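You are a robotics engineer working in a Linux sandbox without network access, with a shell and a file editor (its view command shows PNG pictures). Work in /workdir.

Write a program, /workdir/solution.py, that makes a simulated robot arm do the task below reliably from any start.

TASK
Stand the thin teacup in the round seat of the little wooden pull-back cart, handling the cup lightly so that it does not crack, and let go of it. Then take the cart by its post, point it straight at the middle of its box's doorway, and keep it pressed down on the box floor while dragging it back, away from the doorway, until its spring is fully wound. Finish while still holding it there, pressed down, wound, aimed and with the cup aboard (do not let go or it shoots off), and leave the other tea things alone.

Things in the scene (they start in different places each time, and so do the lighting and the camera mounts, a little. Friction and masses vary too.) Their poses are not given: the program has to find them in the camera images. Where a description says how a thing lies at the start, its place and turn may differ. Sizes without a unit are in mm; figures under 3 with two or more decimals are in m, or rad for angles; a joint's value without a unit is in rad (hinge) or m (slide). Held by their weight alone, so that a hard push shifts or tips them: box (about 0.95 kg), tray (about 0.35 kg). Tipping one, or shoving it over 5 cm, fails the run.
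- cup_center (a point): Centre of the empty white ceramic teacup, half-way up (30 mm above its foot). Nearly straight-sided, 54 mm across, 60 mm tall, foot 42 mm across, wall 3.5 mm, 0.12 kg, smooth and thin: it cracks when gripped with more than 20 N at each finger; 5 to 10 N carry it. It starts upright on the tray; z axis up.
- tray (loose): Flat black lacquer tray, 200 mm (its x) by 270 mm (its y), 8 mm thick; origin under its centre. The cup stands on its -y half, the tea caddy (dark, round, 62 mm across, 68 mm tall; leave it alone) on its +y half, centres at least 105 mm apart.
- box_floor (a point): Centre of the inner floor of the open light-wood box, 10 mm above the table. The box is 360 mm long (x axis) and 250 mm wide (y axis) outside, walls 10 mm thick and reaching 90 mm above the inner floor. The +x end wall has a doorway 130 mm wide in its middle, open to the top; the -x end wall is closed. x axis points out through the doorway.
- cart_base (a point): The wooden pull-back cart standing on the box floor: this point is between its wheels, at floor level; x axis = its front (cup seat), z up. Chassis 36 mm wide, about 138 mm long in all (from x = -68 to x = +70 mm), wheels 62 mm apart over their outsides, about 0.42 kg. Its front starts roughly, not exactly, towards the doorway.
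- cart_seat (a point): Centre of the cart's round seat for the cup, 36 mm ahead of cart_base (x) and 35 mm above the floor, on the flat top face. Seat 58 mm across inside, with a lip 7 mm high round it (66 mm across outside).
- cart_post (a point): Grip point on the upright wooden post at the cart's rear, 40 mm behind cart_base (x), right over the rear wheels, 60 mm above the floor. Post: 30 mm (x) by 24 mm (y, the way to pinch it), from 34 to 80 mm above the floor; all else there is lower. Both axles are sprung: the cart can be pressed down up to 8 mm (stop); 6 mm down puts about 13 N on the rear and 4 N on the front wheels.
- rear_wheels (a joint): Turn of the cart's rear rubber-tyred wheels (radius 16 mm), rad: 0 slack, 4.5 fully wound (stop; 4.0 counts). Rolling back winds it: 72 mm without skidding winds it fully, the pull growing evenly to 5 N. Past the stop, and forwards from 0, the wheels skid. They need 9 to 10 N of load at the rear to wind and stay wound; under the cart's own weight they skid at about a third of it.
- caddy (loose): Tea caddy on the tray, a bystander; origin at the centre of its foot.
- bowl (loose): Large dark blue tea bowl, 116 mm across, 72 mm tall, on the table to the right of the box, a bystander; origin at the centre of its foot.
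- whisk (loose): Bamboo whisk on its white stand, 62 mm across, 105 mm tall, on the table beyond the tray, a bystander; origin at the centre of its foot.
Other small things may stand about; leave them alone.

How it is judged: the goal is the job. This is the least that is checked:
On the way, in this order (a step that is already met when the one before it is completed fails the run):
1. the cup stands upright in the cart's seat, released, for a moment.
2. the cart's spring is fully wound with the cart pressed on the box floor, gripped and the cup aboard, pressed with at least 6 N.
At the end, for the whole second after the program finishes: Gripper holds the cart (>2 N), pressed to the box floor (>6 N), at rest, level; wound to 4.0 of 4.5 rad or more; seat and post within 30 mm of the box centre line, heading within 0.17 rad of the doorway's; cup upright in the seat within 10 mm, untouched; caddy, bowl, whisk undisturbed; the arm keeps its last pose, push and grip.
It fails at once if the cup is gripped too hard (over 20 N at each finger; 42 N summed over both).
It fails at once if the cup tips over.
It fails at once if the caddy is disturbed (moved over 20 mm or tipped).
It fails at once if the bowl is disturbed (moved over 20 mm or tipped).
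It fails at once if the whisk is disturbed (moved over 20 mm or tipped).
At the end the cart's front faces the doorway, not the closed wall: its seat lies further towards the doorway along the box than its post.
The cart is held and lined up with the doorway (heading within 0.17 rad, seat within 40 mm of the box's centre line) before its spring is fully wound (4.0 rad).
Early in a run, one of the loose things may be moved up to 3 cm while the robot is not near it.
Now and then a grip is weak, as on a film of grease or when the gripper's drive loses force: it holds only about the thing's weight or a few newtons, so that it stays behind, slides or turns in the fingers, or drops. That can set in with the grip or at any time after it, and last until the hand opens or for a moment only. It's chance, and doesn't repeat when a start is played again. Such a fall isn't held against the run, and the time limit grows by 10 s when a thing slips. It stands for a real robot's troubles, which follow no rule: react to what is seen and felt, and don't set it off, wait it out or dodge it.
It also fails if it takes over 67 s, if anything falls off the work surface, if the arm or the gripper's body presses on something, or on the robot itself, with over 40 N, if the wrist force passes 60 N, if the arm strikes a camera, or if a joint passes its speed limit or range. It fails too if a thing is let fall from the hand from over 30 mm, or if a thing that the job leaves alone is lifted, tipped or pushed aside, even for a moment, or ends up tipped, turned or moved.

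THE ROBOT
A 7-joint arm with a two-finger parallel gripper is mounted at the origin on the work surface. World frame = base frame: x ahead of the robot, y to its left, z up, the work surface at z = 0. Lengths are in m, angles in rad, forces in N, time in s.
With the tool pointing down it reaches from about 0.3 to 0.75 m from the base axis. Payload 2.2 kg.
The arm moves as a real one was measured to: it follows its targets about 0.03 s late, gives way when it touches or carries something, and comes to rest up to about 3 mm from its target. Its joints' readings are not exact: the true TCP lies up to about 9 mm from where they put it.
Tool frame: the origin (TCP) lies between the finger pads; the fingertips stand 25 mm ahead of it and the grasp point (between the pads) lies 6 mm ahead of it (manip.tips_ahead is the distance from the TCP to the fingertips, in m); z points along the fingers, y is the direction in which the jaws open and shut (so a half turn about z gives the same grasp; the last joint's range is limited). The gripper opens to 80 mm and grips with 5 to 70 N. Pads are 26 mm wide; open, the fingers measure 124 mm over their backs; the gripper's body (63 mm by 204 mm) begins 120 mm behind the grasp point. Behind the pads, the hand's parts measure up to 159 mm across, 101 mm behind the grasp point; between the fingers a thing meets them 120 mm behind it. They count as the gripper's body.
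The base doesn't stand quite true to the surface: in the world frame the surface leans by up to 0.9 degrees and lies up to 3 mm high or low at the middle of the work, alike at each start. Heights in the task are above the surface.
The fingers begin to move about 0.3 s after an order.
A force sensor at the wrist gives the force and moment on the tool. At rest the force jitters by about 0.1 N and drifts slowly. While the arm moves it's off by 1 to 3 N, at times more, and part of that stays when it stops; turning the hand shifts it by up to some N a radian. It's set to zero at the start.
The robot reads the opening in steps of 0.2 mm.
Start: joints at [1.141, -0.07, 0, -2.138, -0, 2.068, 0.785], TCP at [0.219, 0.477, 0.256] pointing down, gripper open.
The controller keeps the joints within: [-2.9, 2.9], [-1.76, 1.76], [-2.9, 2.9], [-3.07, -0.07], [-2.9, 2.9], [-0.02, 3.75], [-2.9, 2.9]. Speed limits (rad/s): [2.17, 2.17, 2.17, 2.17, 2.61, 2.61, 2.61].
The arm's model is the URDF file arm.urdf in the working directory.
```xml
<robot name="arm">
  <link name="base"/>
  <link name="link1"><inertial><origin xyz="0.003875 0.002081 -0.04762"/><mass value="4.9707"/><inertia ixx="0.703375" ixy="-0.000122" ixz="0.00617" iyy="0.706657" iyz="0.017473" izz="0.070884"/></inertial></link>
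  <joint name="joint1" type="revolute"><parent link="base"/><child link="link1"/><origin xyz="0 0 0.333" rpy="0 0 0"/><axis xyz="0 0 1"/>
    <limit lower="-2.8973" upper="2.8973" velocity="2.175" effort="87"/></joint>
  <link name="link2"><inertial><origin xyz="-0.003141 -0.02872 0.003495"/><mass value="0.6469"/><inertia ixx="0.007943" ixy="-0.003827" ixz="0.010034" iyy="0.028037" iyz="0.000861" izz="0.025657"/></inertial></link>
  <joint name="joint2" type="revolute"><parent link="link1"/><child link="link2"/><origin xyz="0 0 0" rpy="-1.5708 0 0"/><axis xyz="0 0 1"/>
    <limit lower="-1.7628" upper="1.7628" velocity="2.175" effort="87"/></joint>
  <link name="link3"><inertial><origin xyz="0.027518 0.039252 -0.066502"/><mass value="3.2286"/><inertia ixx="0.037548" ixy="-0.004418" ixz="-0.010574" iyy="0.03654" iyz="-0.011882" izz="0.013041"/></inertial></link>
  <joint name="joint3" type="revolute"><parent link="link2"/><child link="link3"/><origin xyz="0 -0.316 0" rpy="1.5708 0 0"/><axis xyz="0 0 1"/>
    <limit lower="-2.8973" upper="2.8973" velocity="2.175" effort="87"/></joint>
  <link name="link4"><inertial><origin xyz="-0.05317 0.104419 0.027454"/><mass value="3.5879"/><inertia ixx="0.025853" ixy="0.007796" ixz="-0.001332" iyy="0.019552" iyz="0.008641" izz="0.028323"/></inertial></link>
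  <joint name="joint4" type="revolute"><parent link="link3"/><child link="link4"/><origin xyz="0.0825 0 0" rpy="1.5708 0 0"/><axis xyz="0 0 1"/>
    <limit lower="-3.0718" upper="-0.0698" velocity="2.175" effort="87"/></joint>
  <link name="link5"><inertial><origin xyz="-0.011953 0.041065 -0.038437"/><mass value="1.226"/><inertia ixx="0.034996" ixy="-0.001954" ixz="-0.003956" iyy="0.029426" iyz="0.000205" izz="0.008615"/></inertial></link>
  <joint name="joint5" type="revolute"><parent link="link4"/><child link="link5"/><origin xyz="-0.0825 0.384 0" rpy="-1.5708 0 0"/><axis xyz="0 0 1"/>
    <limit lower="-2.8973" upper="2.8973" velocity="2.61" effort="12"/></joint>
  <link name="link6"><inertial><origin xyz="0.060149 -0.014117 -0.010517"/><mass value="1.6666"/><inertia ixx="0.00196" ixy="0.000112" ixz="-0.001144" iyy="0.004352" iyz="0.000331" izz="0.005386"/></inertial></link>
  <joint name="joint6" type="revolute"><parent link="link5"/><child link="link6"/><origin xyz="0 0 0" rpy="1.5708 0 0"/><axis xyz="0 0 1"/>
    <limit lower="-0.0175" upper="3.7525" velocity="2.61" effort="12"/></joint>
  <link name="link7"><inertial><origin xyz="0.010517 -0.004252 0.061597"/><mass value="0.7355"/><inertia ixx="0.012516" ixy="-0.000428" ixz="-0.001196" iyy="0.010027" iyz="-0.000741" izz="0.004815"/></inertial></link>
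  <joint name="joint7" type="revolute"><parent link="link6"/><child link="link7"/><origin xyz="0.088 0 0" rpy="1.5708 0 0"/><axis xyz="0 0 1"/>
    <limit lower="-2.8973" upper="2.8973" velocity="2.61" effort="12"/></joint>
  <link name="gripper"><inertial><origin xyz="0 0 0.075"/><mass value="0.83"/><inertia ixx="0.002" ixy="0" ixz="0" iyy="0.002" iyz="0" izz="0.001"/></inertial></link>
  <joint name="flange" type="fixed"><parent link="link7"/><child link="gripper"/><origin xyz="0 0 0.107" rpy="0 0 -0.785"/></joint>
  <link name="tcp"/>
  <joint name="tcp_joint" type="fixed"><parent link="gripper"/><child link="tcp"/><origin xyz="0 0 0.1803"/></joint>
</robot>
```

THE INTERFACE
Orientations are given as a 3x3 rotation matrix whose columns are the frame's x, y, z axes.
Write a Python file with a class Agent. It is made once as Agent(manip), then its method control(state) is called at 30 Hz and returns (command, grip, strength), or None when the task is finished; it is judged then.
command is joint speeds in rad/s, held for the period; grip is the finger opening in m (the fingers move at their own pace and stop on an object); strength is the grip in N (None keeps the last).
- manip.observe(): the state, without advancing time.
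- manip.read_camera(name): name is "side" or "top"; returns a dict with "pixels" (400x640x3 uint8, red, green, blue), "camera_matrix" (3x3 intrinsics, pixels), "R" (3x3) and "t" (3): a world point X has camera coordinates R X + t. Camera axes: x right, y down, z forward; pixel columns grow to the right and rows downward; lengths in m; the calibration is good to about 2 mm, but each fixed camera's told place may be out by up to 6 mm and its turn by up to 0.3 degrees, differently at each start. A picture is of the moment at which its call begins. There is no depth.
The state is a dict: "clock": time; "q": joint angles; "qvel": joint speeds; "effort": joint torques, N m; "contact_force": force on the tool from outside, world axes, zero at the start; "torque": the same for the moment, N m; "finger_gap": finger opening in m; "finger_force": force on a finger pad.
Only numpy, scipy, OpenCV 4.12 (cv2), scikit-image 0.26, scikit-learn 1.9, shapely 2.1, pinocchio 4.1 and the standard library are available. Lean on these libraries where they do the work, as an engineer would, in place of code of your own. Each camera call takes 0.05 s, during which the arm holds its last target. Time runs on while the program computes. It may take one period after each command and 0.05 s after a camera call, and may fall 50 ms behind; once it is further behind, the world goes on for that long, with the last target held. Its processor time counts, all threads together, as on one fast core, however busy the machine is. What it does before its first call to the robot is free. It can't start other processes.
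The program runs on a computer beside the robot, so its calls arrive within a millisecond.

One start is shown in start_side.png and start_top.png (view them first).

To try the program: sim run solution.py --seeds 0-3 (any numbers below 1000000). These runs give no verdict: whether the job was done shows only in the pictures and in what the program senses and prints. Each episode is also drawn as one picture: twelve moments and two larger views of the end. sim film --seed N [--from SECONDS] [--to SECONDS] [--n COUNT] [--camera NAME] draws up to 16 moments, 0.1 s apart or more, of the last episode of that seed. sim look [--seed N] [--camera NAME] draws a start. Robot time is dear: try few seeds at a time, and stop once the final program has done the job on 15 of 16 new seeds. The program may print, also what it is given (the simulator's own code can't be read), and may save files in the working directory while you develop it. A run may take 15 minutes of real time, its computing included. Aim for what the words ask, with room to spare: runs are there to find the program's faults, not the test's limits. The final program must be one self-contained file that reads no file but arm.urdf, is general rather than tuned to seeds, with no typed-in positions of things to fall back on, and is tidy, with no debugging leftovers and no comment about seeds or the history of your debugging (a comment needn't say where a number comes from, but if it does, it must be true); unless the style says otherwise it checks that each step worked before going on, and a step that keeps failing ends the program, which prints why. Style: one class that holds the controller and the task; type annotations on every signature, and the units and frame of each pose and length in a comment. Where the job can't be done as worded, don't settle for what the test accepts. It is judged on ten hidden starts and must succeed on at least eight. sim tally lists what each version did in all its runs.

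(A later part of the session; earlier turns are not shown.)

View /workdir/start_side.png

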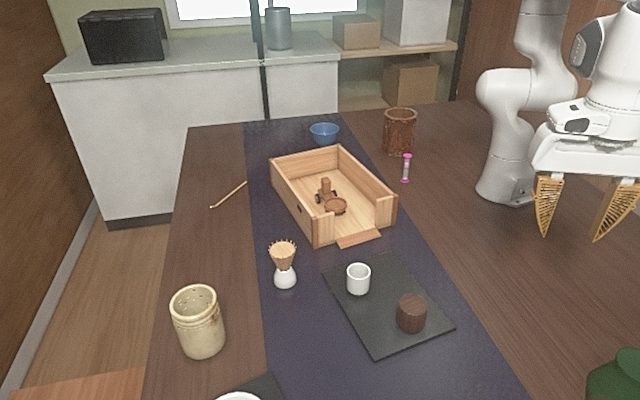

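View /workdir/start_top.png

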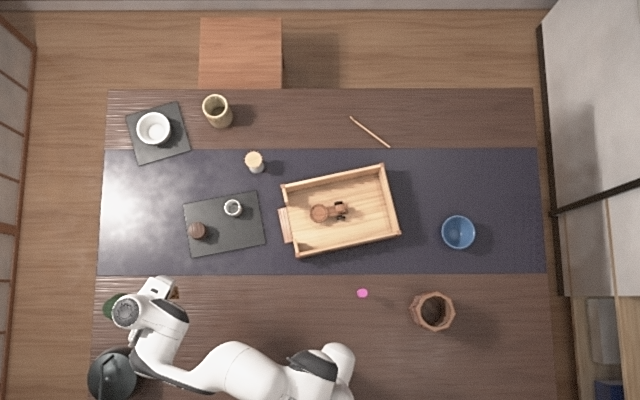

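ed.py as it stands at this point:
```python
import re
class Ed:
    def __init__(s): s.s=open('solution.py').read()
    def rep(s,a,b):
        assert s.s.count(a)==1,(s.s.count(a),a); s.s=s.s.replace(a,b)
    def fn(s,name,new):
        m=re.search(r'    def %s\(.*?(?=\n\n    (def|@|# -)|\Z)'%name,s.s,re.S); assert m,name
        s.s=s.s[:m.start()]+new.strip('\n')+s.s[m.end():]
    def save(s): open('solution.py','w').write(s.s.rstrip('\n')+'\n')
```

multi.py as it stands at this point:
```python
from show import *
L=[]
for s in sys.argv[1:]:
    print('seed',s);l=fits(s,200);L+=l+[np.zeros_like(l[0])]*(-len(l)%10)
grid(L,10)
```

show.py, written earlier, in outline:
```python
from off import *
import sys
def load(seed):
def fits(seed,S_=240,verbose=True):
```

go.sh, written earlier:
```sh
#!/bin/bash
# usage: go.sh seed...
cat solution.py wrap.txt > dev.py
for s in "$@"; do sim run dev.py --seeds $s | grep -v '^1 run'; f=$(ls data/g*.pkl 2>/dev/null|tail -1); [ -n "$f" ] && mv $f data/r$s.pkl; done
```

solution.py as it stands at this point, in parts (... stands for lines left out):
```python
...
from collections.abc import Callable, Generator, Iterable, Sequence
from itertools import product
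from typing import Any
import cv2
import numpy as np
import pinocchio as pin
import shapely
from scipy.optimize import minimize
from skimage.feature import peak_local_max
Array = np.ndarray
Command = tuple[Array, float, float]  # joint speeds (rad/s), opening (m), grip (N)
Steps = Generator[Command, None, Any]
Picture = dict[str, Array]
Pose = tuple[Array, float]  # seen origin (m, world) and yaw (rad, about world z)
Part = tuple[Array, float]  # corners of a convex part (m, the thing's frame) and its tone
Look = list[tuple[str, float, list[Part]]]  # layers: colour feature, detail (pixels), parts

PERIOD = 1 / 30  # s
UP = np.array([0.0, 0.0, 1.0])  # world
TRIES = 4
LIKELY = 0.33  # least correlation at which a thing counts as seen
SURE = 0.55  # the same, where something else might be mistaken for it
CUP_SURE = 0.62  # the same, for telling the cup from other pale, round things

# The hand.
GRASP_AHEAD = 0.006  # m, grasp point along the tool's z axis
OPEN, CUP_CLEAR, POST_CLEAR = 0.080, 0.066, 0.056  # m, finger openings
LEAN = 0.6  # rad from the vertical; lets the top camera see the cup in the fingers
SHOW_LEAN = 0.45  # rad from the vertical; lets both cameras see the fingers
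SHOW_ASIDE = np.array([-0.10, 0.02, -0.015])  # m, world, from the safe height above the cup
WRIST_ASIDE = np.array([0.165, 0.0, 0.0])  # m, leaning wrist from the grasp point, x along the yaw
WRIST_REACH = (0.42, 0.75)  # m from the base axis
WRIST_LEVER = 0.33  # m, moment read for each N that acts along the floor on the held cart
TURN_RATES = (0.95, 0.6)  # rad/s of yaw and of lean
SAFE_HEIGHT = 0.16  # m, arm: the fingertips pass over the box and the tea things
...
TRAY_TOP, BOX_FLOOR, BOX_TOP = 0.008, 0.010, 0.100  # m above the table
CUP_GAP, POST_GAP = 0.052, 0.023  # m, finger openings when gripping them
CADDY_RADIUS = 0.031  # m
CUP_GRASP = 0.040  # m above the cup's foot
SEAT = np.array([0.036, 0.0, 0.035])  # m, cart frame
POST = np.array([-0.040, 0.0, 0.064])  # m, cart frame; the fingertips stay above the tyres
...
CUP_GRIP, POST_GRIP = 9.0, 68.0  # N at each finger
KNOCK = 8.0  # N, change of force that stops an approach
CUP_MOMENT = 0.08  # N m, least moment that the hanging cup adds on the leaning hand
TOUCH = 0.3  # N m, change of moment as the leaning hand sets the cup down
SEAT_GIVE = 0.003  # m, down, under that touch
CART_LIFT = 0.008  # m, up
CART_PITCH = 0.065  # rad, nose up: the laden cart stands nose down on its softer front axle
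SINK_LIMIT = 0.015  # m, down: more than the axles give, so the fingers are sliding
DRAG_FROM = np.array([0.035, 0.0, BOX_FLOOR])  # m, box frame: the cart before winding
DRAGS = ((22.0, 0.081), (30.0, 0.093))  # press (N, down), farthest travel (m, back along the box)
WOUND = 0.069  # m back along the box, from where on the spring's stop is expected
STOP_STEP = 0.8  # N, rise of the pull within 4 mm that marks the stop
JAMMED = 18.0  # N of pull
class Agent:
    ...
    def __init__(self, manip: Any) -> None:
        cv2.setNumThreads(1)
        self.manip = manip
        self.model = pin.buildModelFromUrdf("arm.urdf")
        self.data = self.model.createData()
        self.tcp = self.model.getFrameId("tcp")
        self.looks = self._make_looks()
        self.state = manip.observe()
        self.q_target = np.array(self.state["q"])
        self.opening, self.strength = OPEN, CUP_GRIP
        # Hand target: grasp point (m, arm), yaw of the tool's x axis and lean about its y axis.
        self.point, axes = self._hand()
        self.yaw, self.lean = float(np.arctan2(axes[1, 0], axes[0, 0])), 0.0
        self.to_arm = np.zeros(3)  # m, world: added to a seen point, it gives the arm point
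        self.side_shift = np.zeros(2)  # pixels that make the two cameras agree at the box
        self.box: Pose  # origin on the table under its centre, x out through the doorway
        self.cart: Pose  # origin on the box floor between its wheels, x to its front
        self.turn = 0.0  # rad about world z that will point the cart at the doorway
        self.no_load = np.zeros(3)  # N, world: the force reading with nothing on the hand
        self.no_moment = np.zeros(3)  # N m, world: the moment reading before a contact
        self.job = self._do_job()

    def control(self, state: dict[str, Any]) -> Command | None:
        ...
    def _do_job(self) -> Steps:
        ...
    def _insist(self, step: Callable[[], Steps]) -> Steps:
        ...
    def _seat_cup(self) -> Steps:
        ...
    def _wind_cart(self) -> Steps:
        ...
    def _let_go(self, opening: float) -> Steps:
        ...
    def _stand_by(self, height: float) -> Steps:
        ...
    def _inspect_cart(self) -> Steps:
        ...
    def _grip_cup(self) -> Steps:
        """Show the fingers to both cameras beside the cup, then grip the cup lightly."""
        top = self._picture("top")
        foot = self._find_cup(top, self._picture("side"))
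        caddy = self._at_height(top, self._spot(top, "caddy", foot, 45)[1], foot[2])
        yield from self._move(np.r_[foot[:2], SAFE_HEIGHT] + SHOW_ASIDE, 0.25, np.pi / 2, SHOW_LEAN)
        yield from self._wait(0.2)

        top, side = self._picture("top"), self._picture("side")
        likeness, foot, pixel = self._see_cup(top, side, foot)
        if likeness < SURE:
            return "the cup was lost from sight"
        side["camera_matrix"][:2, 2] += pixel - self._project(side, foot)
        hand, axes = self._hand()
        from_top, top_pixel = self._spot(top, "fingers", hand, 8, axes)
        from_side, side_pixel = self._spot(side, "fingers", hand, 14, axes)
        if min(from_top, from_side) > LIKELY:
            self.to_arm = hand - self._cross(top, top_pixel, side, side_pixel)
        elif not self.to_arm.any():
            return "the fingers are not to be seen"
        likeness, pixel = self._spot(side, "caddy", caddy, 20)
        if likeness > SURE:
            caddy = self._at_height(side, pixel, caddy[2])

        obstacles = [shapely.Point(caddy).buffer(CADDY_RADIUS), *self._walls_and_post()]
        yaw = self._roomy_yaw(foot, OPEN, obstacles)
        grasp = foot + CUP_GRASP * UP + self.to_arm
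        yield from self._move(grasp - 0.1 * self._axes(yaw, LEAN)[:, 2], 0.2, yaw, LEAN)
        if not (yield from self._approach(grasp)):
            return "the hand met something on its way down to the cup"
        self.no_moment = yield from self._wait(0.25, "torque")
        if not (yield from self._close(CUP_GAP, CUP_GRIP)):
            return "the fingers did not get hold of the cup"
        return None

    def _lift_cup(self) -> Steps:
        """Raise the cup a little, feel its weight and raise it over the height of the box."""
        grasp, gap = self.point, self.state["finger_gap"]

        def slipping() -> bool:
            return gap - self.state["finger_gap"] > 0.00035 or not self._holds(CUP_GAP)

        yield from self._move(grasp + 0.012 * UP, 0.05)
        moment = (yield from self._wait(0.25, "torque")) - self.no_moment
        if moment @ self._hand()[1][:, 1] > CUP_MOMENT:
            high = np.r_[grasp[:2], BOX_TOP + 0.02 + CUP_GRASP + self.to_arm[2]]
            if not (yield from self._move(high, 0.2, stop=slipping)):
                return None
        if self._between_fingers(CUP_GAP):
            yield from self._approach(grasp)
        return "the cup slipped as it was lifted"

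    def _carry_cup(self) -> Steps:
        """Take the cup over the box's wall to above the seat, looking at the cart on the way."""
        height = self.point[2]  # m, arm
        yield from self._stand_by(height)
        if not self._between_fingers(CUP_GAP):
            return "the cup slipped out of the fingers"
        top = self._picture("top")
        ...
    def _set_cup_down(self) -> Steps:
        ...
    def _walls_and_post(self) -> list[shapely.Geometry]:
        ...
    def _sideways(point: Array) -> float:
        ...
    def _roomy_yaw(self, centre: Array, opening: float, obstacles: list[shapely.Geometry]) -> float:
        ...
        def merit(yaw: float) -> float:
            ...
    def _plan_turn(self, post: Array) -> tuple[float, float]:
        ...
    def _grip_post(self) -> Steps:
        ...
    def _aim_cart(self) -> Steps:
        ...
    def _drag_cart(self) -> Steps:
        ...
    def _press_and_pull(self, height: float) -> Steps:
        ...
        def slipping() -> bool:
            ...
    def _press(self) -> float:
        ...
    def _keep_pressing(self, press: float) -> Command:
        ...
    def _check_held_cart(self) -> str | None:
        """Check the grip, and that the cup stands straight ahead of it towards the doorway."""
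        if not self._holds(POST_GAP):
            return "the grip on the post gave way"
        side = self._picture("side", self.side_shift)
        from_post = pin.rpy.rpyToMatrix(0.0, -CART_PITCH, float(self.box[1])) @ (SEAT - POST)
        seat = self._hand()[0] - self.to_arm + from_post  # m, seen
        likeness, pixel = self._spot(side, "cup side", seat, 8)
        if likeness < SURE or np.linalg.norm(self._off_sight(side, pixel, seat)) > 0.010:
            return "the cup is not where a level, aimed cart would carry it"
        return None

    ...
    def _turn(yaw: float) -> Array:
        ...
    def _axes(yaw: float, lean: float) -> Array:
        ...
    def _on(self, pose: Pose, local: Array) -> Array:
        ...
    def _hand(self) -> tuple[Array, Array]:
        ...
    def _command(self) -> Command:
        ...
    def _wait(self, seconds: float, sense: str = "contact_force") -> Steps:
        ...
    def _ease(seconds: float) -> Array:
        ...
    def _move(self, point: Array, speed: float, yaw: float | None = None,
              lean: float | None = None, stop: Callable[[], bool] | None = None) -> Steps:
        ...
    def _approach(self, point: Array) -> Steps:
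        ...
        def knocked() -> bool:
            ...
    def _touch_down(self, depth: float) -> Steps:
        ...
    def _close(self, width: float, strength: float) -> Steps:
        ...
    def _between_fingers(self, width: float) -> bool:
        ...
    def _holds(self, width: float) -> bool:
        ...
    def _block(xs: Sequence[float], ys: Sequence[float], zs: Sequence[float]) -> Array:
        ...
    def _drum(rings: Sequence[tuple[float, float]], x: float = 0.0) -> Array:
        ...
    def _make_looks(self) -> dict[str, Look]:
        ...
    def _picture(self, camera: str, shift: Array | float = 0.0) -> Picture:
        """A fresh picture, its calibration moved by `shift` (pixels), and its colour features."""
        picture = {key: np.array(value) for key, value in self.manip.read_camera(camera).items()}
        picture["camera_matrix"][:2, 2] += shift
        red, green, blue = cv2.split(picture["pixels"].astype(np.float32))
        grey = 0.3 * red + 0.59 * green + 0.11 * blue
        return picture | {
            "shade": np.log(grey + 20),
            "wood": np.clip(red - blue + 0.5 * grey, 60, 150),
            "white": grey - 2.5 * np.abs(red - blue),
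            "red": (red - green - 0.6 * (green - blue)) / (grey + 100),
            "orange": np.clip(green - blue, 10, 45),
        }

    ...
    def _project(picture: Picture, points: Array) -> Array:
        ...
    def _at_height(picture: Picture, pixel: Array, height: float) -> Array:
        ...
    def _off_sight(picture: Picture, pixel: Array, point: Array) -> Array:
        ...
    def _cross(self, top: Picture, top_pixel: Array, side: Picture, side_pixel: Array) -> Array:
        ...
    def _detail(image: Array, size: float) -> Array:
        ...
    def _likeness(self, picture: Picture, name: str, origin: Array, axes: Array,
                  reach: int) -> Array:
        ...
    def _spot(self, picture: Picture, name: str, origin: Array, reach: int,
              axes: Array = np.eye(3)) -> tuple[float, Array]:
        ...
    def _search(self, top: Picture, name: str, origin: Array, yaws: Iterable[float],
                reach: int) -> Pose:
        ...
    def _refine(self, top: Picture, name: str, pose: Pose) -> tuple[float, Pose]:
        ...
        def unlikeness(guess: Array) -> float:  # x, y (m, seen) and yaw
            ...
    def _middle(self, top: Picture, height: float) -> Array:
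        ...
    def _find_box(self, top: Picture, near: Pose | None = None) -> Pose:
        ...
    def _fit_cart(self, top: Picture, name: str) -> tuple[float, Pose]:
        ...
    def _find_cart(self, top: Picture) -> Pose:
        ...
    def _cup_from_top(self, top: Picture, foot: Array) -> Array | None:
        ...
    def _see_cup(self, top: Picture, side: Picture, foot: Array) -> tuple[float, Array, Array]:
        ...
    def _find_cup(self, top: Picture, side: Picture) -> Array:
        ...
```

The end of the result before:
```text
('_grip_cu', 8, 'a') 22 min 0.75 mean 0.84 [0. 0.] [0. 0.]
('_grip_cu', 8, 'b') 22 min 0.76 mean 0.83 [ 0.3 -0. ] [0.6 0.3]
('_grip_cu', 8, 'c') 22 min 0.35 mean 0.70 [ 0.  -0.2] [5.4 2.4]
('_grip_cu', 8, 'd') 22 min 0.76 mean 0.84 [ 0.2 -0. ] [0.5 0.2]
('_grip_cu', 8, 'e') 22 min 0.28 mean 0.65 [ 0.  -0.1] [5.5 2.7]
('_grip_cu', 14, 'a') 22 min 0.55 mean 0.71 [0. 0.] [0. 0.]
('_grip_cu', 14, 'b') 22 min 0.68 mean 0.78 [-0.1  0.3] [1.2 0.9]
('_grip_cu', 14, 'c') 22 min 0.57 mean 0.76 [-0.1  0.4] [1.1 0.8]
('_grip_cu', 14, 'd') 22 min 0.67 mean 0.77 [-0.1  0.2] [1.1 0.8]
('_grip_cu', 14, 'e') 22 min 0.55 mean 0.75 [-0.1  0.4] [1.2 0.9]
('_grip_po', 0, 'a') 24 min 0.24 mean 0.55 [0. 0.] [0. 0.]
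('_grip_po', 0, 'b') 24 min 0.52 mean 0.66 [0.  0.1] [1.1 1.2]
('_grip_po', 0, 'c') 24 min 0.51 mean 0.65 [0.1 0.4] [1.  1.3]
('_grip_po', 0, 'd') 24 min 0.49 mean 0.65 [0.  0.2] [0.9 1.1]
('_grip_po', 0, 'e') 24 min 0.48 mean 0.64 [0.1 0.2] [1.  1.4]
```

```bash
cd /workdir; python3 - <<'E'
from ed import Ed
e=Ed()
e.rep('''"orange": np.clip(green - blue, 10, 45),''','''"orange": np.clip((green - blue) / (soft_grey + 30), 0.08, 0.35),''')
e.rep('''0.11 * blue
''','''0.11 * blue
        soft_grey = cv2.GaussianBlur(grey, (0, 0), 1.2)
''')
e.rep('if likeness < SURE or np.linalg.norm(self._off_sight(side, pixel, seat)) > 0.010','if likeness < LIKELY or np.linalg.norm(self._off_sight(side, pixel, seat)) > 0.013')
e.rep('''        self.to_arm = np.zeros(3)''','''        self.home = self.point, self.yaw  # m, arm, and yaw: out of both cameras' way
        self.to_arm = np.zeros(3)''')
e.rep('''        """Show the fingers to both cameras beside the cup, then grip the cup lightly."""
''','''        """Find the cup, show the fingers to both cameras beside it, and grip it lightly."""
        yield from self._move(self.home[0], 0.35, self.home[1], 0.0)
''')
e.save()
E
cat solution.py wrap.txt > dev.py; cat >> dev.py <<'E'
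_sd=Agent._set_cup_down
def _bad(s):
    Agent._set_cup_down=_sd
    loc=s._turn(-s.box[1])@(s.cart[0]-s.box[0]); p=s._on(s.box,np.array([min(loc[0]+.13,.125),0,.05]))+s.to_arm
    yield from s._move(np.r_[p[:2],s.point[2]],.2); yield from s._move(p+.015*UP,.1); yield from s._touch_down(.04)
    return 'INJECTED: cup left on the box floor'
Agent._set_cup_down=_bad
E
sim run dev.py --seeds 203 | grep -v 'cart weight'; mv data/g*.pkl data/r203.pkl; python3 multi.py 203
```

View /workdir/pics/z.png

```text
seed 203: ran (66.23 s, 0.68 s of it while the program computed)
  peaks (forces smoothed over 0.04 s; joint_speed as a share of its limit): {'wrist_N': 23.32, 'joint_speed': 0.52}
  printed:
    cup moment 0.254
    At 16.9 s: INJECTED: cup left on the box floor
    cup moment 0.230
    At 28.7 s: the cup slipped as it was lifted
    cup moment 0.252
    Done at 63.8 s: holding the cart wound, aimed and laden
seed 203 drawn, picture: /workdir/pics/film_43_203.png
1 run
seed 203
6.5 _grip_cup None [  7.  -10.8  11.1]
8.1 _lift_cup None [  7.  -10.8  11.1]
11.2 _carry_cup None [  7.  -10.8  11.1]
16.3 _let_go None [  7.  -10.8  11.1]
16.9 _inspect_cart the cup does not stand in the seat [  7.  -10.8  11.1]
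25.9 _grip_cup None [  3.1 -11.8   9.9]
27.1 _lift_cup the cup slipped as it was lifted [  3.1 -11.8   9.9]
28.7 _let_go None [  3.1 -11.8   9.9]
37.7 _grip_cup None [  2.5 -12.2   9.9]
39.2 _lift_cup None [  2.5 -12.2   9.9]
41.0 _carry_cup None [  2.5 -12.2   9.9]
43.6 _set_cup_down None [  3.4 -10.5   9.9]
45.0 _let_go None [  3.4 -10.5   9.9]
45.9 _inspect_cart None [  3.4 -10.5   9.9]
53.1 _grip_post None [  3.4 -14.2  16.8]
58.3 _aim_cart None [  3.4 -14.2  16.8]
63.8 _drag_cart None [  3.4 -14.2  16.8]
```

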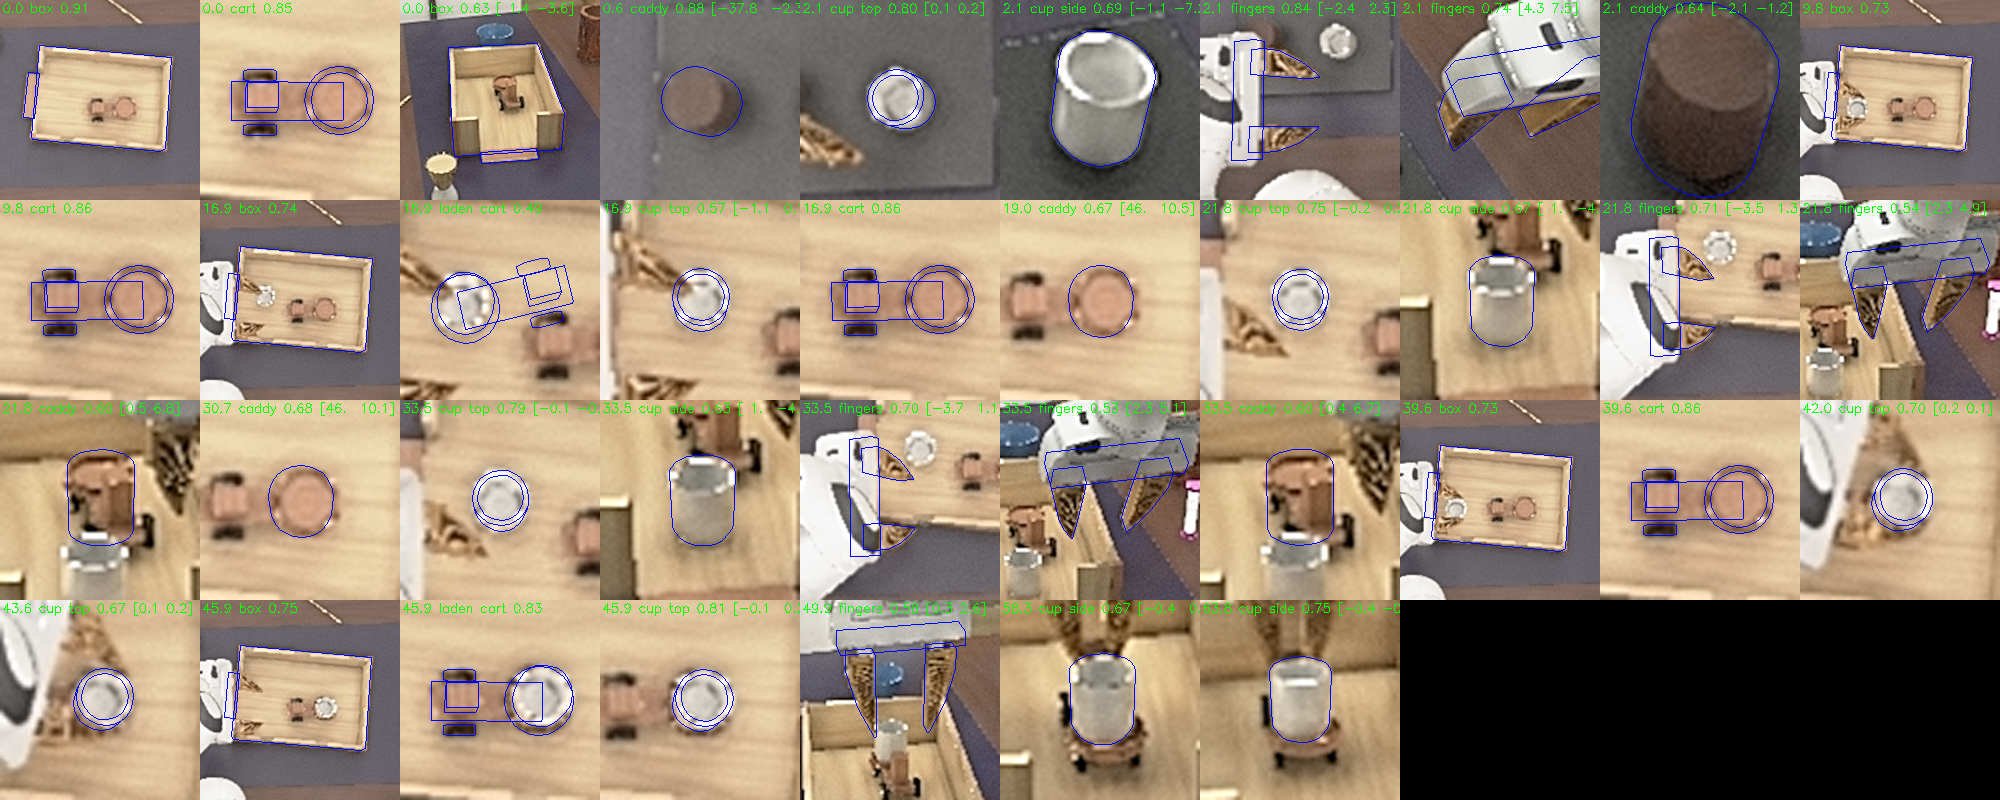

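```bash
cd /workdir; python3 -c "
from show import *
print([(round(x['st']['finger_gap']*1e3,1),round(x['st']['finger_force'],1)) for x in load(203)['tr'] if 26.6<x['st']['clock']<27.4])"
sed -i 's/^SURE = 0.55/SURE = 0.58/' solution.py; awk 'length>100' solution.py; sed -n '/- the cart$/,/def _wait/p' solution.py
```

```text
[(51.5, 9.0), (51.5, 9.0), (51.5, 9.0), (51.5, 9.0), (51.5, 9.0), (51.5, 9.0), (51.5, 9.0), (51.5, 9.0), (51.5, 9.0), (51.5, 9.0), (51.5, 9.0), (51.5, 9.0), (51.5, 9.0), (51.5, 9.0), (51.5, 9.0), (51.5, 9.0), (51.5, 9.0), (51.5, 9.0), (51.5, 9.0), (51.5, 9.0), (51.5, 9.0), (51.5, 9.0), (51.5, 9.0), (51.5, 9.0)]
    # ---------------------------------------------------------------- the cart

    def _plan_turn(self, post: Array) -> tuple[float, float]:
        """Yaw to grip the `post` (m, arm) with, and the turn to the doorway that joint 7 allows."""
        middle = np.arctan2(post[1], post[0]) + np.pi / 4  # yaw with joint 7 centred
        shortest = (self.box[1] - self.cart[1] + np.pi) % (2 * np.pi) - np.pi
        plans = [(abs(turn), abs(yaw - self.yaw), yaw, turn)
                 for yaw in self.cart[1] % np.pi + np.pi * np.arange(-2, 2)
                 for turn in shortest + 2 * np.pi * np.arange(-1, 2)
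                 if max(abs(yaw - middle), abs(yaw + turn - middle)) < 2.55]
        return min(plans)[2:]

    def _grip_post(self) -> Steps:
        """Line the upright hand up with the post in the side camera's view, and grip the post."""
        post = self._on(self.cart, POST)
        yaw, self.turn = self._plan_turn(post + self.to_arm)
        yield from self._move(post + self.to_arm + 0.085 * UP, 0.25, yaw, 0.0)
        yield from self._wait(0.15)
        side, (hand, axes) = self._picture("side", self.side_shift), self._hand()
        expected = hand - self.to_arm
        likeness, pixel = self._spot(side, "fingers", expected, 6, axes)
        if likeness > LIKELY:
            self.to_arm -= self._off_sight(side, pixel, expected)
        self.opening = POST_CLEAR
        if not (yield from self._approach(post + self.to_arm)):
            return "the hand met something on its way down to the post"
        self.no_load = yield from self._wait(0.3)
        if not (yield from self._close(POST_GAP, POST_GRIP)):
            return "the fingers did not get hold of the post"
        return None

    def _aim_cart(self) -> Steps:
        """Hold the cart level just off the floor and turn it onto the centre line, door ahead."""
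        nose_up = -CART_PITCH * np.sign(np.cos(self.yaw - self.cart[1]))
        yield from self._move(self.point + CART_LIFT * UP, 0.03, lean=nose_up)
        weight = self.no_load - (yield from self._wait(0.3))
        if weight[2] < 2.5:
            yield from self._move(self.point - CART_LIFT * UP, 0.03, lean=0.0)
            return "the cart stayed behind as it was raised"
        start = self.point - self._turn(self.cart[1]) @ POST
        end = np.r_[(self._on(self.box, DRAG_FROM) + self.to_arm)[:2], start[2]]
        yaw, heading = self.yaw, self.cart[1]
        carried = weight[2]  # N, smoothed
        for share in self._ease(1.0 + max(abs(self.turn), np.linalg.norm(end - start) / 0.08)):
            base = end + (1 - share) ** 3 * (start - end)  # leaves the walls early in the turn
            self.point = self._on((base, heading + share * self.turn), POST)
            self.yaw = yaw + share * self.turn
            yield self._command()
            carried += 0.25 * (-self._press() - carried)
            if carried < 0.3 * weight[2] or not self._holds(POST_GAP):
                return "the cart slipped as it was turned"
        self.cart = self._on(self.box, DRAG_FROM), self.box[1]
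        self.no_load = (yield from self._wait(0.3)) + weight  # turning shifts the sensor's zero
        self.no_moment = np.array(self.state["torque"])
        if fault := self._check_held_cart():
            yield from self._move(self.point - CART_LIFT * UP, 0.03, lean=0.0)
        return fault

    def _drag_cart(self) -> Steps:
        """Wind the cart; after a fault, roll it forward again so that it cannot shoot off."""
        slack = self.point - CART_LIFT * UP
        fault = (yield from self._press_and_pull(slack[2])) or self._check_held_cart()
        if fault and self._between_fingers(POST_GAP):
            yield from self._move(slack, 0.08, lean=0.0)
        return fault

    def _press_and_pull(self, height: float) -> Steps:
        """Press the cart down from its standing `height` (m, arm) and roll it back to the stop.

        If the stop is not felt where it is due, the loose box may be coming along, so the
        search goes on for a little way with more press.
        """
        ahead, left, _ = self._turn(self.box[1]).T
        start = self._hand()[0]
        travels, pulls = [0.0], [0.0]  # m back along the box, N towards the doorway

        def slipping() -> bool:
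            return self._hand()[0][2] < height - SINK_LIMIT or not self._holds(POST_GAP)

        for press, farthest in DRAGS:
            while self._press() < 0.9 * press:
                if slipping():
                    return "the post slipped as the cart was pressed down"
                yield self._keep_pressing(press)
            speed = 0.0  # m/s
            due = max(WOUND, travels[-1] + 0.006)  # m: setting off also raises the pull
            while travels[-1] < farthest:
                speed = min(speed + 0.1 * PERIOD, np.clip(3 * (WOUND - travels[-1]), 0.01, 0.04))
                self.point = self.point - speed * PERIOD * ahead
                yield self._keep_pressing(press)
                if slipping() or self._press() < press / 2:
                    return "the post slipped as the cart was dragged"
                travels.append(max(travels[-1], (start - self._hand()[0]) @ ahead))
                pulls.append((self.no_moment - self.state["torque"]) @ left / WRIST_LEVER)
                if pulls[-1] > JAMMED:
                    return "the cart does not roll"
                step = pulls[-1] - np.interp(travels[-1] - 0.004, travels, pulls)
                if travels[-1] > due and step > STOP_STEP:
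                    yield from self._wait(0.3)
                    firm = not slipping() and self._press() > 0.7 * press
                    return None if firm else "the post slipped as the wound cart was held"
        return "the spring's stop was not felt"

    def _press(self) -> float:
        """Force (N) with which the hand presses down."""
        return self.state["contact_force"][2] - self.no_load[2]

    def _keep_pressing(self, press: float) -> Command:
        """One period's command that works towards `press` (N) and yields to sideways force."""
        ahead, left, _ = self._turn(self.box[1]).T
        sideways = (self.state["torque"] - self.no_moment) @ ahead / WRIST_LEVER  # N, to the left
        velocity = 0.002 * sideways * left + 0.0015 * (self._press() - press) * UP  # m/s, world
        self.point = self.point + np.clip(velocity, -0.018, 0.018) * PERIOD
        return self._command()

    def _check_held_cart(self) -> str | None:
        """Check the grip, and that the cup stands straight ahead of it towards the doorway."""
        if not self._holds(POST_GAP):
            return "the grip on the post gave way"
        side = self._picture("side", self.side_shift)
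        from_post = pin.rpy.rpyToMatrix(0.0, -CART_PITCH, float(self.box[1])) @ (SEAT - POST)
        seat = self._hand()[0] - self.to_arm + from_post  # m, seen
        likeness, pixel = self._spot(side, "cup side", seat, 8)
        if likeness < LIKELY or np.linalg.norm(self._off_sight(side, pixel, seat)) > 0.013:
            return "the cup is not where a level, aimed cart would carry it"
        return None

    # ---------------------------------------------------------------- motion

    @staticmethod
    def _turn(yaw: float) -> Array:
        """Rotation about world z."""
        return pin.rpy.rpyToMatrix(0.0, 0.0, float(yaw))

    @staticmethod
    def _axes(yaw: float, lean: float) -> Array:
        """Tool axes (world) with the fingers down and the wrist leaning towards `yaw`."""
        return pin.rpy.rpyToMatrix(np.pi, float(lean), float(yaw))

    def _on(self, pose: Pose, local: Array) -> Array:
        """Seen points (m, world) of points given in a thing's own frame (m)."""
        return pose[0] + local @ self._turn(pose[1]).T

    def _hand(self) -> tuple[Array, Array]:
        """Grasp point (m, arm) and tool axes (world) from the joint readings."""
        pin.framesForwardKinematics(self.model, self.data, np.asarray(self.state["q"]))
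        tcp = self.data.oMf[self.tcp]
        return tcp.translation + GRASP_AHEAD * tcp.rotation[:, 2], tcp.rotation.copy()

    def _command(self) -> Command:
        """One period's command towards the hand target, keeping the elbow upright."""
        axes = self._axes(self.yaw, self.lean)
        goal = self.point - GRASP_AHEAD * axes[:, 2]
        q = self.q_target.copy()
        q[2] *= 0.9
        for _ in range(3):
            jacobian = pin.computeFrameJacobian(self.model, self.data, q, self.tcp,
                                                pin.LOCAL_WORLD_ALIGNED)
            tcp = pin.updateFramePlacement(self.model, self.data, self.tcp)
            error = np.r_[goal - tcp.translation, pin.log3(axes @ tcp.rotation.T)]
            q += jacobian.T @ np.linalg.solve(jacobian @ jacobian.T + 1e-4 * np.eye(6), error)
        q = np.clip(q, self.model.lowerPositionLimit + 0.03, self.model.upperPositionLimit - 0.03)
        speed = (q - self.q_target) / PERIOD
        speed /= max(1.0, np.max(np.abs(speed) / (0.75 * self.model.velocityLimit)))
        self.q_target += speed * PERIOD
        return speed, self.opening, self.strength

    def _wait(self, seconds: float, sense: str = "contact_force") -> Steps:
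```

```bash
cd /workdir; python3 -c "
from show import *
print([(round(x['st']['finger_gap']*1e3,1),round(x['st']['finger_force'],1)) for x in load(203)['tr'] if 25.3<x['st']['clock']<26.7])"
```

```text
[(52.0, 9.1), (52.2, 9.0), (52.2, 9.0), (52.2, 9.0), (52.2, 9.0), (52.2, 9.0), (52.2, 9.0), (52.2, 9.0), (52.2, 9.0), (52.2, 9.0), (52.2, 9.0), (52.2, 9.0), (52.2, 9.0), (52.2, 9.0), (52.2, 9.0), (52.2, 9.0), (52.2, 9.0), (52.2, 9.0), (52.0, 9.0), (52.0, 9.0), (52.0, 9.0), (52.0, 9.0), (52.0, 9.0), (52.0, 9.0), (52.0, 9.0), (52.0, 9.0), (52.0, 9.0), (52.0, 9.0), (52.0, 9.0), (52.0, 9.0), (52.0, 9.0), (52.0, 9.0), (52.0, 9.0), (52.0, 9.0), (52.0, 9.0), (52.0, 9.0), (52.0, 9.0), (52.0, 9.0), (51.5, 9.0), (51.5, 9.0), (51.5, 9.0), (51.5, 9.0)]
```

```bash
cd /workdir; python3 - <<'E'
from ed import Ed
e=Ed()
e.fn('_lift_cup','''
    def _lift_cup(self) -> Steps:
        """Raise the cup a little, feel its weight and raise it over the height of the box."""
        grasp = self.point
        yield from self._move(grasp + 0.012 * UP, 0.05)
        moment = (yield from self._wait(0.25, "torque")) - self.no_moment
        gap = self.state["finger_gap"]

        def slipping() -> bool:
            return gap - self.state["finger_gap"] > 0.0008 or not self._holds(CUP_GAP)

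        if moment @ self._hand()[1][:, 1] > CUP_MOMENT:
            high = np.r_[grasp[:2], BOX_TOP + 0.02 + CUP_GRASP + self.to_arm[2]]
            if not (yield from self._move(high, 0.2, stop=slipping)):
                return None
        if self._between_fingers(CUP_GAP):
            yield from self._approach(grasp)
        return "the cup slipped as it was lifted"
''')
e.rep('0.066, 0.056','0.066, 0.050')
e.save()
E
sim run solution.py --seeds 300-307
```

```text
seed 300: ran (28.69 s, 0.51 s of it while the program computed)
  peaks (forces smoothed over 0.04 s; joint_speed as a share of its limit): {'wrist_N': 23.23, 'joint_speed': 0.39}
  printed:
    Done at 27.3 s: holding the cart wound, aimed and laden
seed 301: ran (33.37 s, 0.49 s of it while the program computed)
  peaks (forces smoothed over 0.04 s; joint_speed as a share of its limit): {'wrist_N': 23.89, 'joint_speed': 0.49}
  printed:
    Done at 32.0 s: holding the cart wound, aimed and laden
seed 302: ran (28.47 s, 0.42 s of it while the program computed)
  peaks (forces smoothed over 0.04 s; joint_speed as a share of its limit): {'wrist_N': 23.1, 'joint_speed': 0.48}
  printed:
    Done at 27.1 s: holding the cart wound, aimed and laden
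seed 303: ran (31.64 s, 0.46 s of it while the program computed)
  peaks (forces smoothed over 0.04 s; joint_speed as a share of its limit): {'wrist_N': 23.28, 'joint_speed': 0.41}
  printed:
    Done at 30.3 s: holding the cart wound, aimed and laden
seed 304: ran (30.47 s, 0.55 s of it while the program computed)
  peaks (forces smoothed over 0.04 s; joint_speed as a share of its limit): {'wrist_N': 23.33, 'joint_speed': 0.75}
  printed:
    Done at 29.1 s: holding the cart wound, aimed and laden
seed 305: ran (28.66 s, 0.47 s of it while the program computed)
  peaks (forces smoothed over 0.04 s; joint_speed as a share of its limit): {'wrist_N': 23.39, 'joint_speed': 0.45}
  printed:
    Done at 27.3 s: holding the cart wound, aimed and laden
seed 306: ran (30.27 s, 0.49 s of it while the program computed)
  peaks (forces smoothed over 0.04 s; joint_speed as a share of its limit): {'wrist_N': 23.67, 'joint_speed': 0.27}
  printed:
    Done at 28.9 s: holding the cart wound, aimed and laden
seed 307: ran (31.96 s, 0.47 s of it while the program computed)
  peaks (forces smoothed over 0.04 s; joint_speed as a share of its limit): {'wrist_N': 23.48, 'joint_speed': 0.52}
  printed:
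    Done at 30.6 s: holding the cart wound, aimed and laden
seed 300 drawn, picture: /workdir/pics/film_51_300.png
seed 301 drawn, picture: /workdir/pics/film_51_301.png
seed 302 drawn, picture: /workdir/pics/film_51_302.png
seed 303 drawn, picture: /workdir/pics/film_51_303.png
seed 304 drawn, picture: /workdir/pics/film_51_304.png
seed 305 drawn, picture: /workdir/pics/film_51_305.png
seed 306 drawn, picture: /workdir/pics/film_51_306.png
seed 307 drawn, picture: /workdir/pics/film_51_307.png
8 run
```

```bash
cd /workdir; sim run solution.py --seeds 308-315 | grep -v -e drawn -e printed:; python3 -c "
import cv2,glob,numpy as np
L=[]
for s in range(300,316):
    im=cv2.imread(glob.glob(f'pics/film_*_{s}.png')[0]);a=im[830:1030,110:490];b=im[780:980,820:1020];x=np.hstack([a,b]);x=cv2.resize(x,None,fx=1.15,fy=1.15,interpolation=cv2.INTER_CUBIC);cv2.putText(x,str(s),(3,16),0,.6,(0,255,255));L.append(x)
L+=[L[0]*0]*2
cv2.imwrite('pics/z.png',np.vstack([np.hstack(L[i:i+3]) for i in range(0,18,3)]))"; sim tally | tail -8
```

View /workdir/pics/z.png

```text
seed 308: ran (28.71 s, 0.42 s of it while the program computed)
  peaks (forces smoothed over 0.04 s; joint_speed as a share of its limit): {'wrist_N': 23.08, 'joint_speed': 0.29}
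    Done at 27.4 s: holding the cart wound, aimed and laden
seed 309: ran (28.74 s, 0.42 s of it while the program computed)
  peaks (forces smoothed over 0.04 s; joint_speed as a share of its limit): {'wrist_N': 23.47, 'joint_speed': 0.43}
    Done at 27.4 s: holding the cart wound, aimed and laden
seed 310: ran (28.44 s, 0.53 s of it while the program computed)
  peaks (forces smoothed over 0.04 s; joint_speed as a share of its limit): {'wrist_N': 22.87, 'joint_speed': 0.41}
    Done at 27.1 s: holding the cart wound, aimed and laden
seed 311: ran (32.0 s, 0.55 s of it while the program computed)
  peaks (forces smoothed over 0.04 s; joint_speed as a share of its limit): {'wrist_N': 23.47, 'joint_speed': 0.36}
    Done at 30.6 s: holding the cart wound, aimed and laden
seed 312: ran (28.57 s, 0.45 s of it while the program computed)
  peaks (forces smoothed over 0.04 s; joint_speed as a share of its limit): {'wrist_N': 22.88, 'joint_speed': 0.29}
    Done at 27.2 s: holding the cart wound, aimed and laden
seed 313: ran (28.82 s, 0.41 s of it while the program computed)
  peaks (forces smoothed over 0.04 s; joint_speed as a share of its limit): {'wrist_N': 23.4, 'joint_speed': 0.44}
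    Done at 27.5 s: holding the cart wound, aimed and laden
seed 314: ran (29.04 s, 0.46 s of it while the program computed)
  peaks (forces smoothed over 0.04 s; joint_speed as a share of its limit): {'wrist_N': 23.56, 'joint_speed': 0.31}
    Done at 27.7 s: holding the cart wound, aimed and laden
seed 315: ran (31.57 s, 0.46 s of it while the program computed)
  peaks (forces smoothed over 0.04 s; joint_speed as a share of its limit): {'wrist_N': 23.43, 'joint_speed': 0.4}
    Done at 30.2 s: holding the cart wound, aimed and laden
8 run
version 7, dev.py: 4 runs, on seeds 3-4,7,9; peak wrist force 17 N, highest fall 0 mm, largest shift of a thing to be left alone 0 mm
version 8, dev.py: 2 runs, on seeds 1,3; peak wrist force 33 N, highest fall 0 mm, largest shift of a thing to be left alone 0 mm
version 9, dev.py: 1 runs, on seeds 1; peak wrist force 25 N, highest fall 0 mm, largest shift of a thing to be left alone 0 mm
version 10, dev.py: 3 runs, on seeds 1,3,6; peak wrist force 23 N, highest fall 0 mm, largest shift of a thing to be left alone 0 mm
version 11, dev.py: 8 runs, on seeds 100-107; peak wrist force 23 N, highest fall 0 mm, largest shift of a thing to be left alone 0 mm
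version 12, dev.py: 6 runs, on seeds 200-205; peak wrist force 23 N, highest fall 0 mm, largest shift of a thing to be left alone 0 mm
version 13, dev.py: 1 runs, on seeds 203; peak wrist force 23 N, highest fall 0 mm, largest shift of a thing to be left alone 0 mm
version 14, solution.py as it stands: 16 runs, on seeds 300-315; peak wrist force 24 N, highest fall 0 mm, largest shift of a thing to be left alone 0 mm
```

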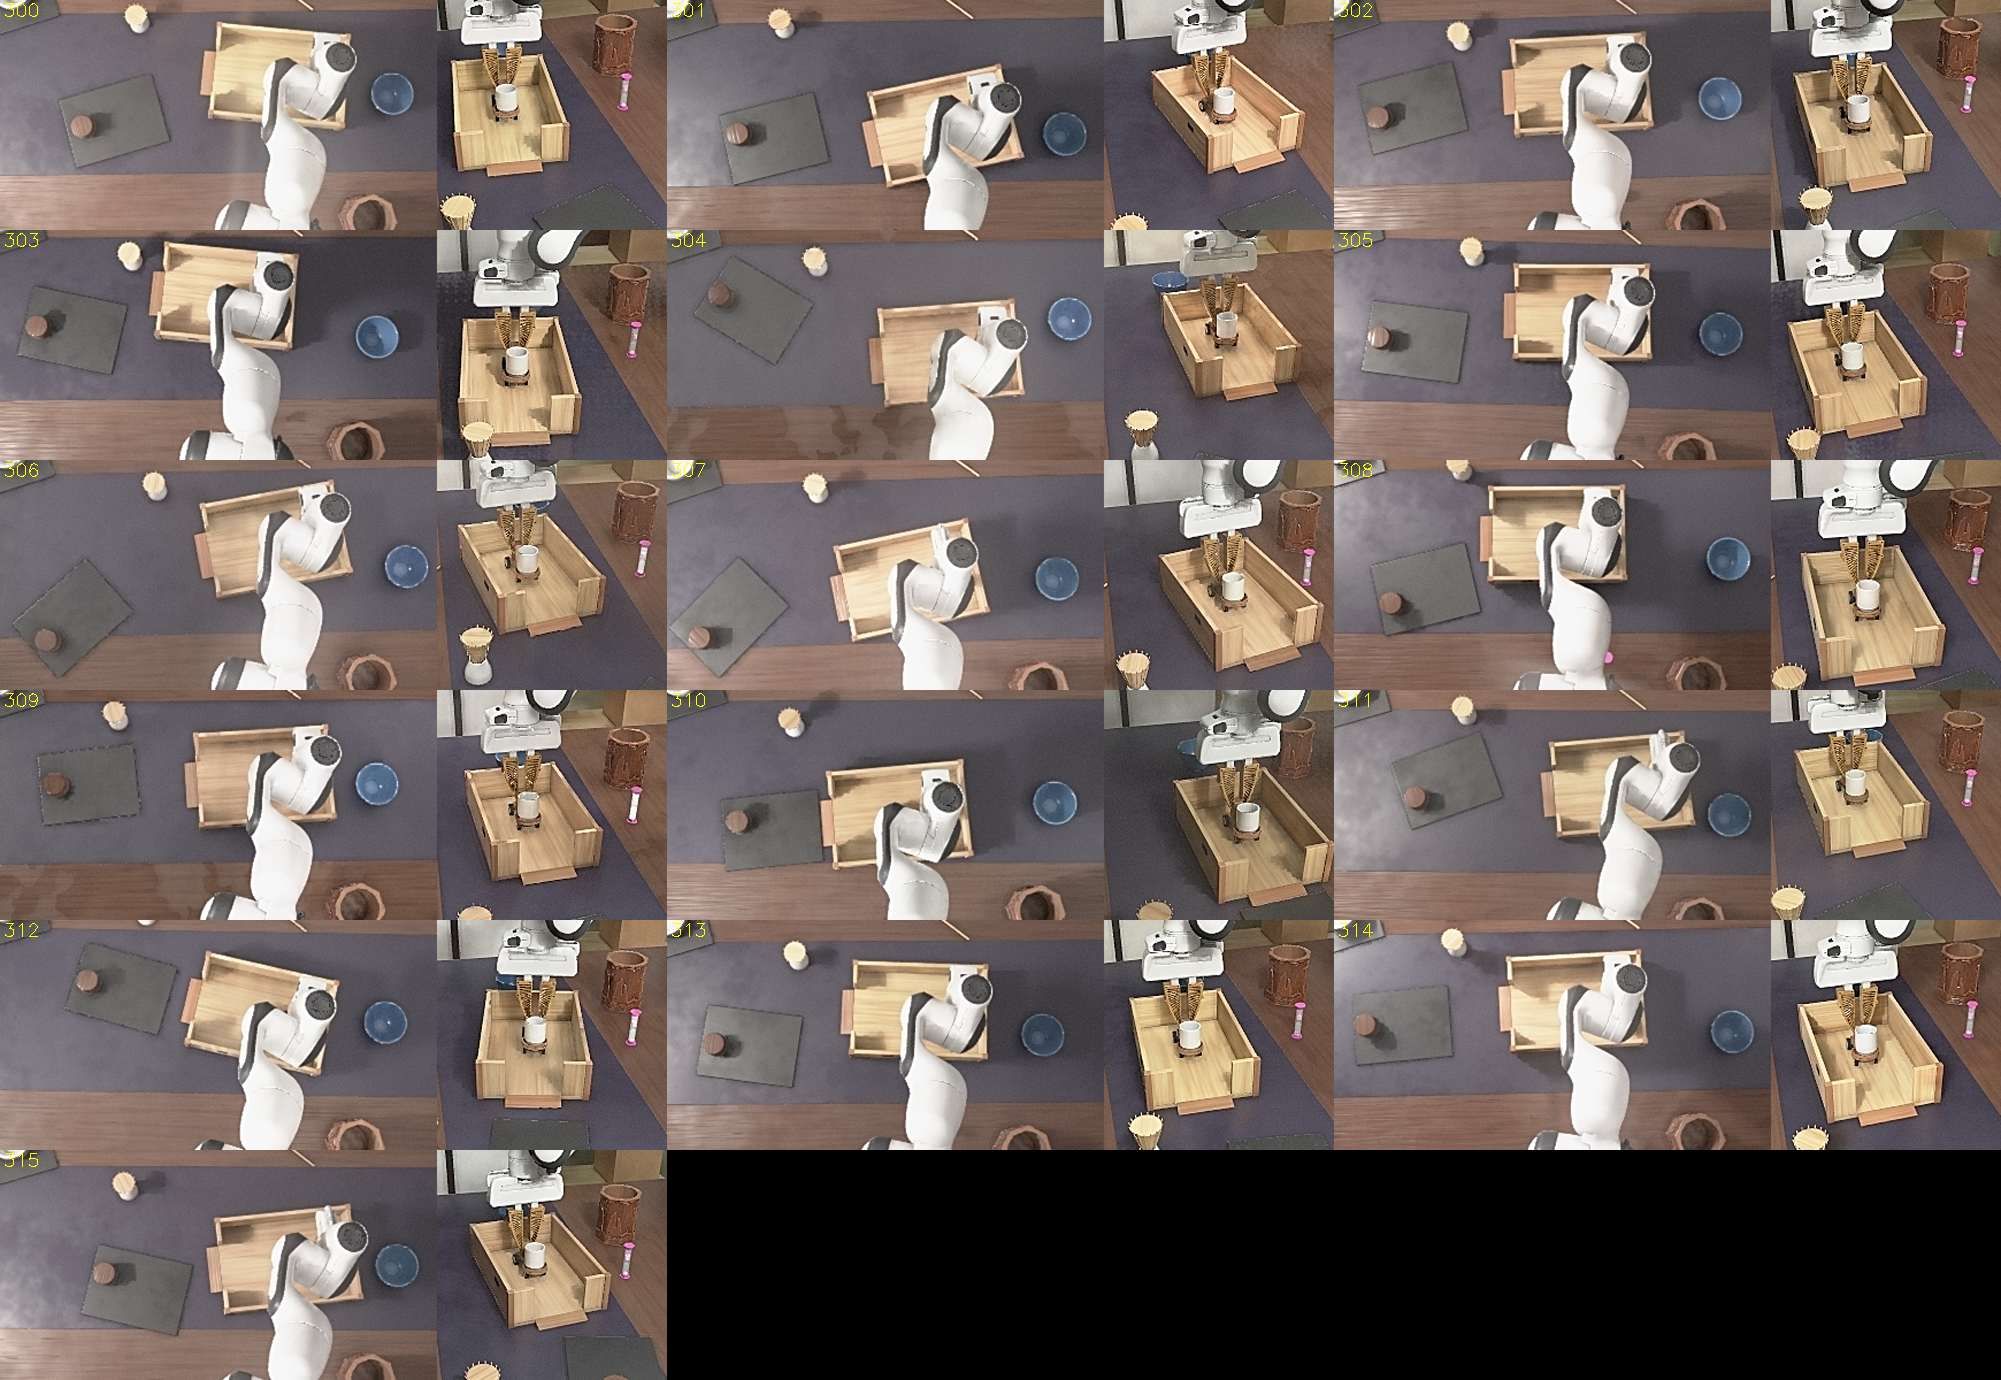

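```bash
cd /workdir; python3 - <<'E'
from show import *
import ast
st=dict(load(1)['tr'][0]['st'])
for weak in (0,1,2):
    a=mk(st);a.opening=.05;g=a._close(.023,68.);n=0;was=False;k=0
    try:
        while True:
            _,op,f=next(g);k+=1;on=op<.023;n+=on and not was;was=on
            st['finger_gap']=max(op,.023);st['finger_force']=(min(f,15) if n<=weak else f)*on
    except StopIteration as e: print('weak closings',weak,'->',e.value,'closings',n,'%.1f s'%(k/30))
t=ast.parse(open('solution.py').read())
print('unannotated',[f.name for f in ast.walk(t) if isinstance(f,ast.FunctionDef) and (f.returns is None or any(x.annotation is None and x.arg!='self' for x in f.args.args))])
src=open('solution.py').read();import re
print('unused',[w for w in set(re.findall(r'\b[A-Z][A-Z_]+\b|(?<=def )_\w+',src)) if len(re.findall(r'\b%s\b'%w,src))==1])
E
mkdir -p dev; mv *.txt go.sh data dev/; for f in *.py; do [ $f != solution.py ] && mv $f dev/; done; rm -rf __pycache__; ls; sim tally | sed -n '1,6p;$p'
```

```text
weak closings 0 -> True closings 1 1.5 s
At 0.0 s: the grip is weak
weak closings 1 -> True closings 2 3.5 s
At 0.0 s: the grip is weak
weak closings 2 -> False closings 2 3.5 s
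unannotated []
unused ['__init__', 'TM_CCOEFF_NORMED', 'LOCAL_WORLD_ALIGNED', 'INTER_AREA']
arm.urdf
dev
pics
solution.py
start_side.png
start_top.png
versions 1-2: 12 runs
version 3, dev.py: 1 runs, on seeds 0; peak wrist force 60 N, highest fall 0 mm, largest shift of a thing to be left alone 0 mm
version 4, dev.py: 1 runs, on seeds 0; peak wrist force 15 N, highest fall 0 mm, largest shift of a thing to be left alone 0 mm
version 5, dev.py: 1 runs, on seeds 0; peak wrist force 17 N, highest fall 0 mm, largest shift of a thing to be left alone 0 mm
version 6, dev.py: 3 runs, on seeds 1,5,11; peak wrist force 18 N, highest fall 0 mm, largest shift of a thing to be left alone 0 mm
version 7, dev.py: 4 runs, on seeds 3-4,7,9; peak wrist force 17 N, highest fall 0 mm, largest shift of a thing to be left alone 0 mm
version 14, solution.py as it stands: 16 runs, on seeds 300-315; peak wrist force 24 N, highest fall 0 mm, largest shift of a thing to be left alone 0 mm
```

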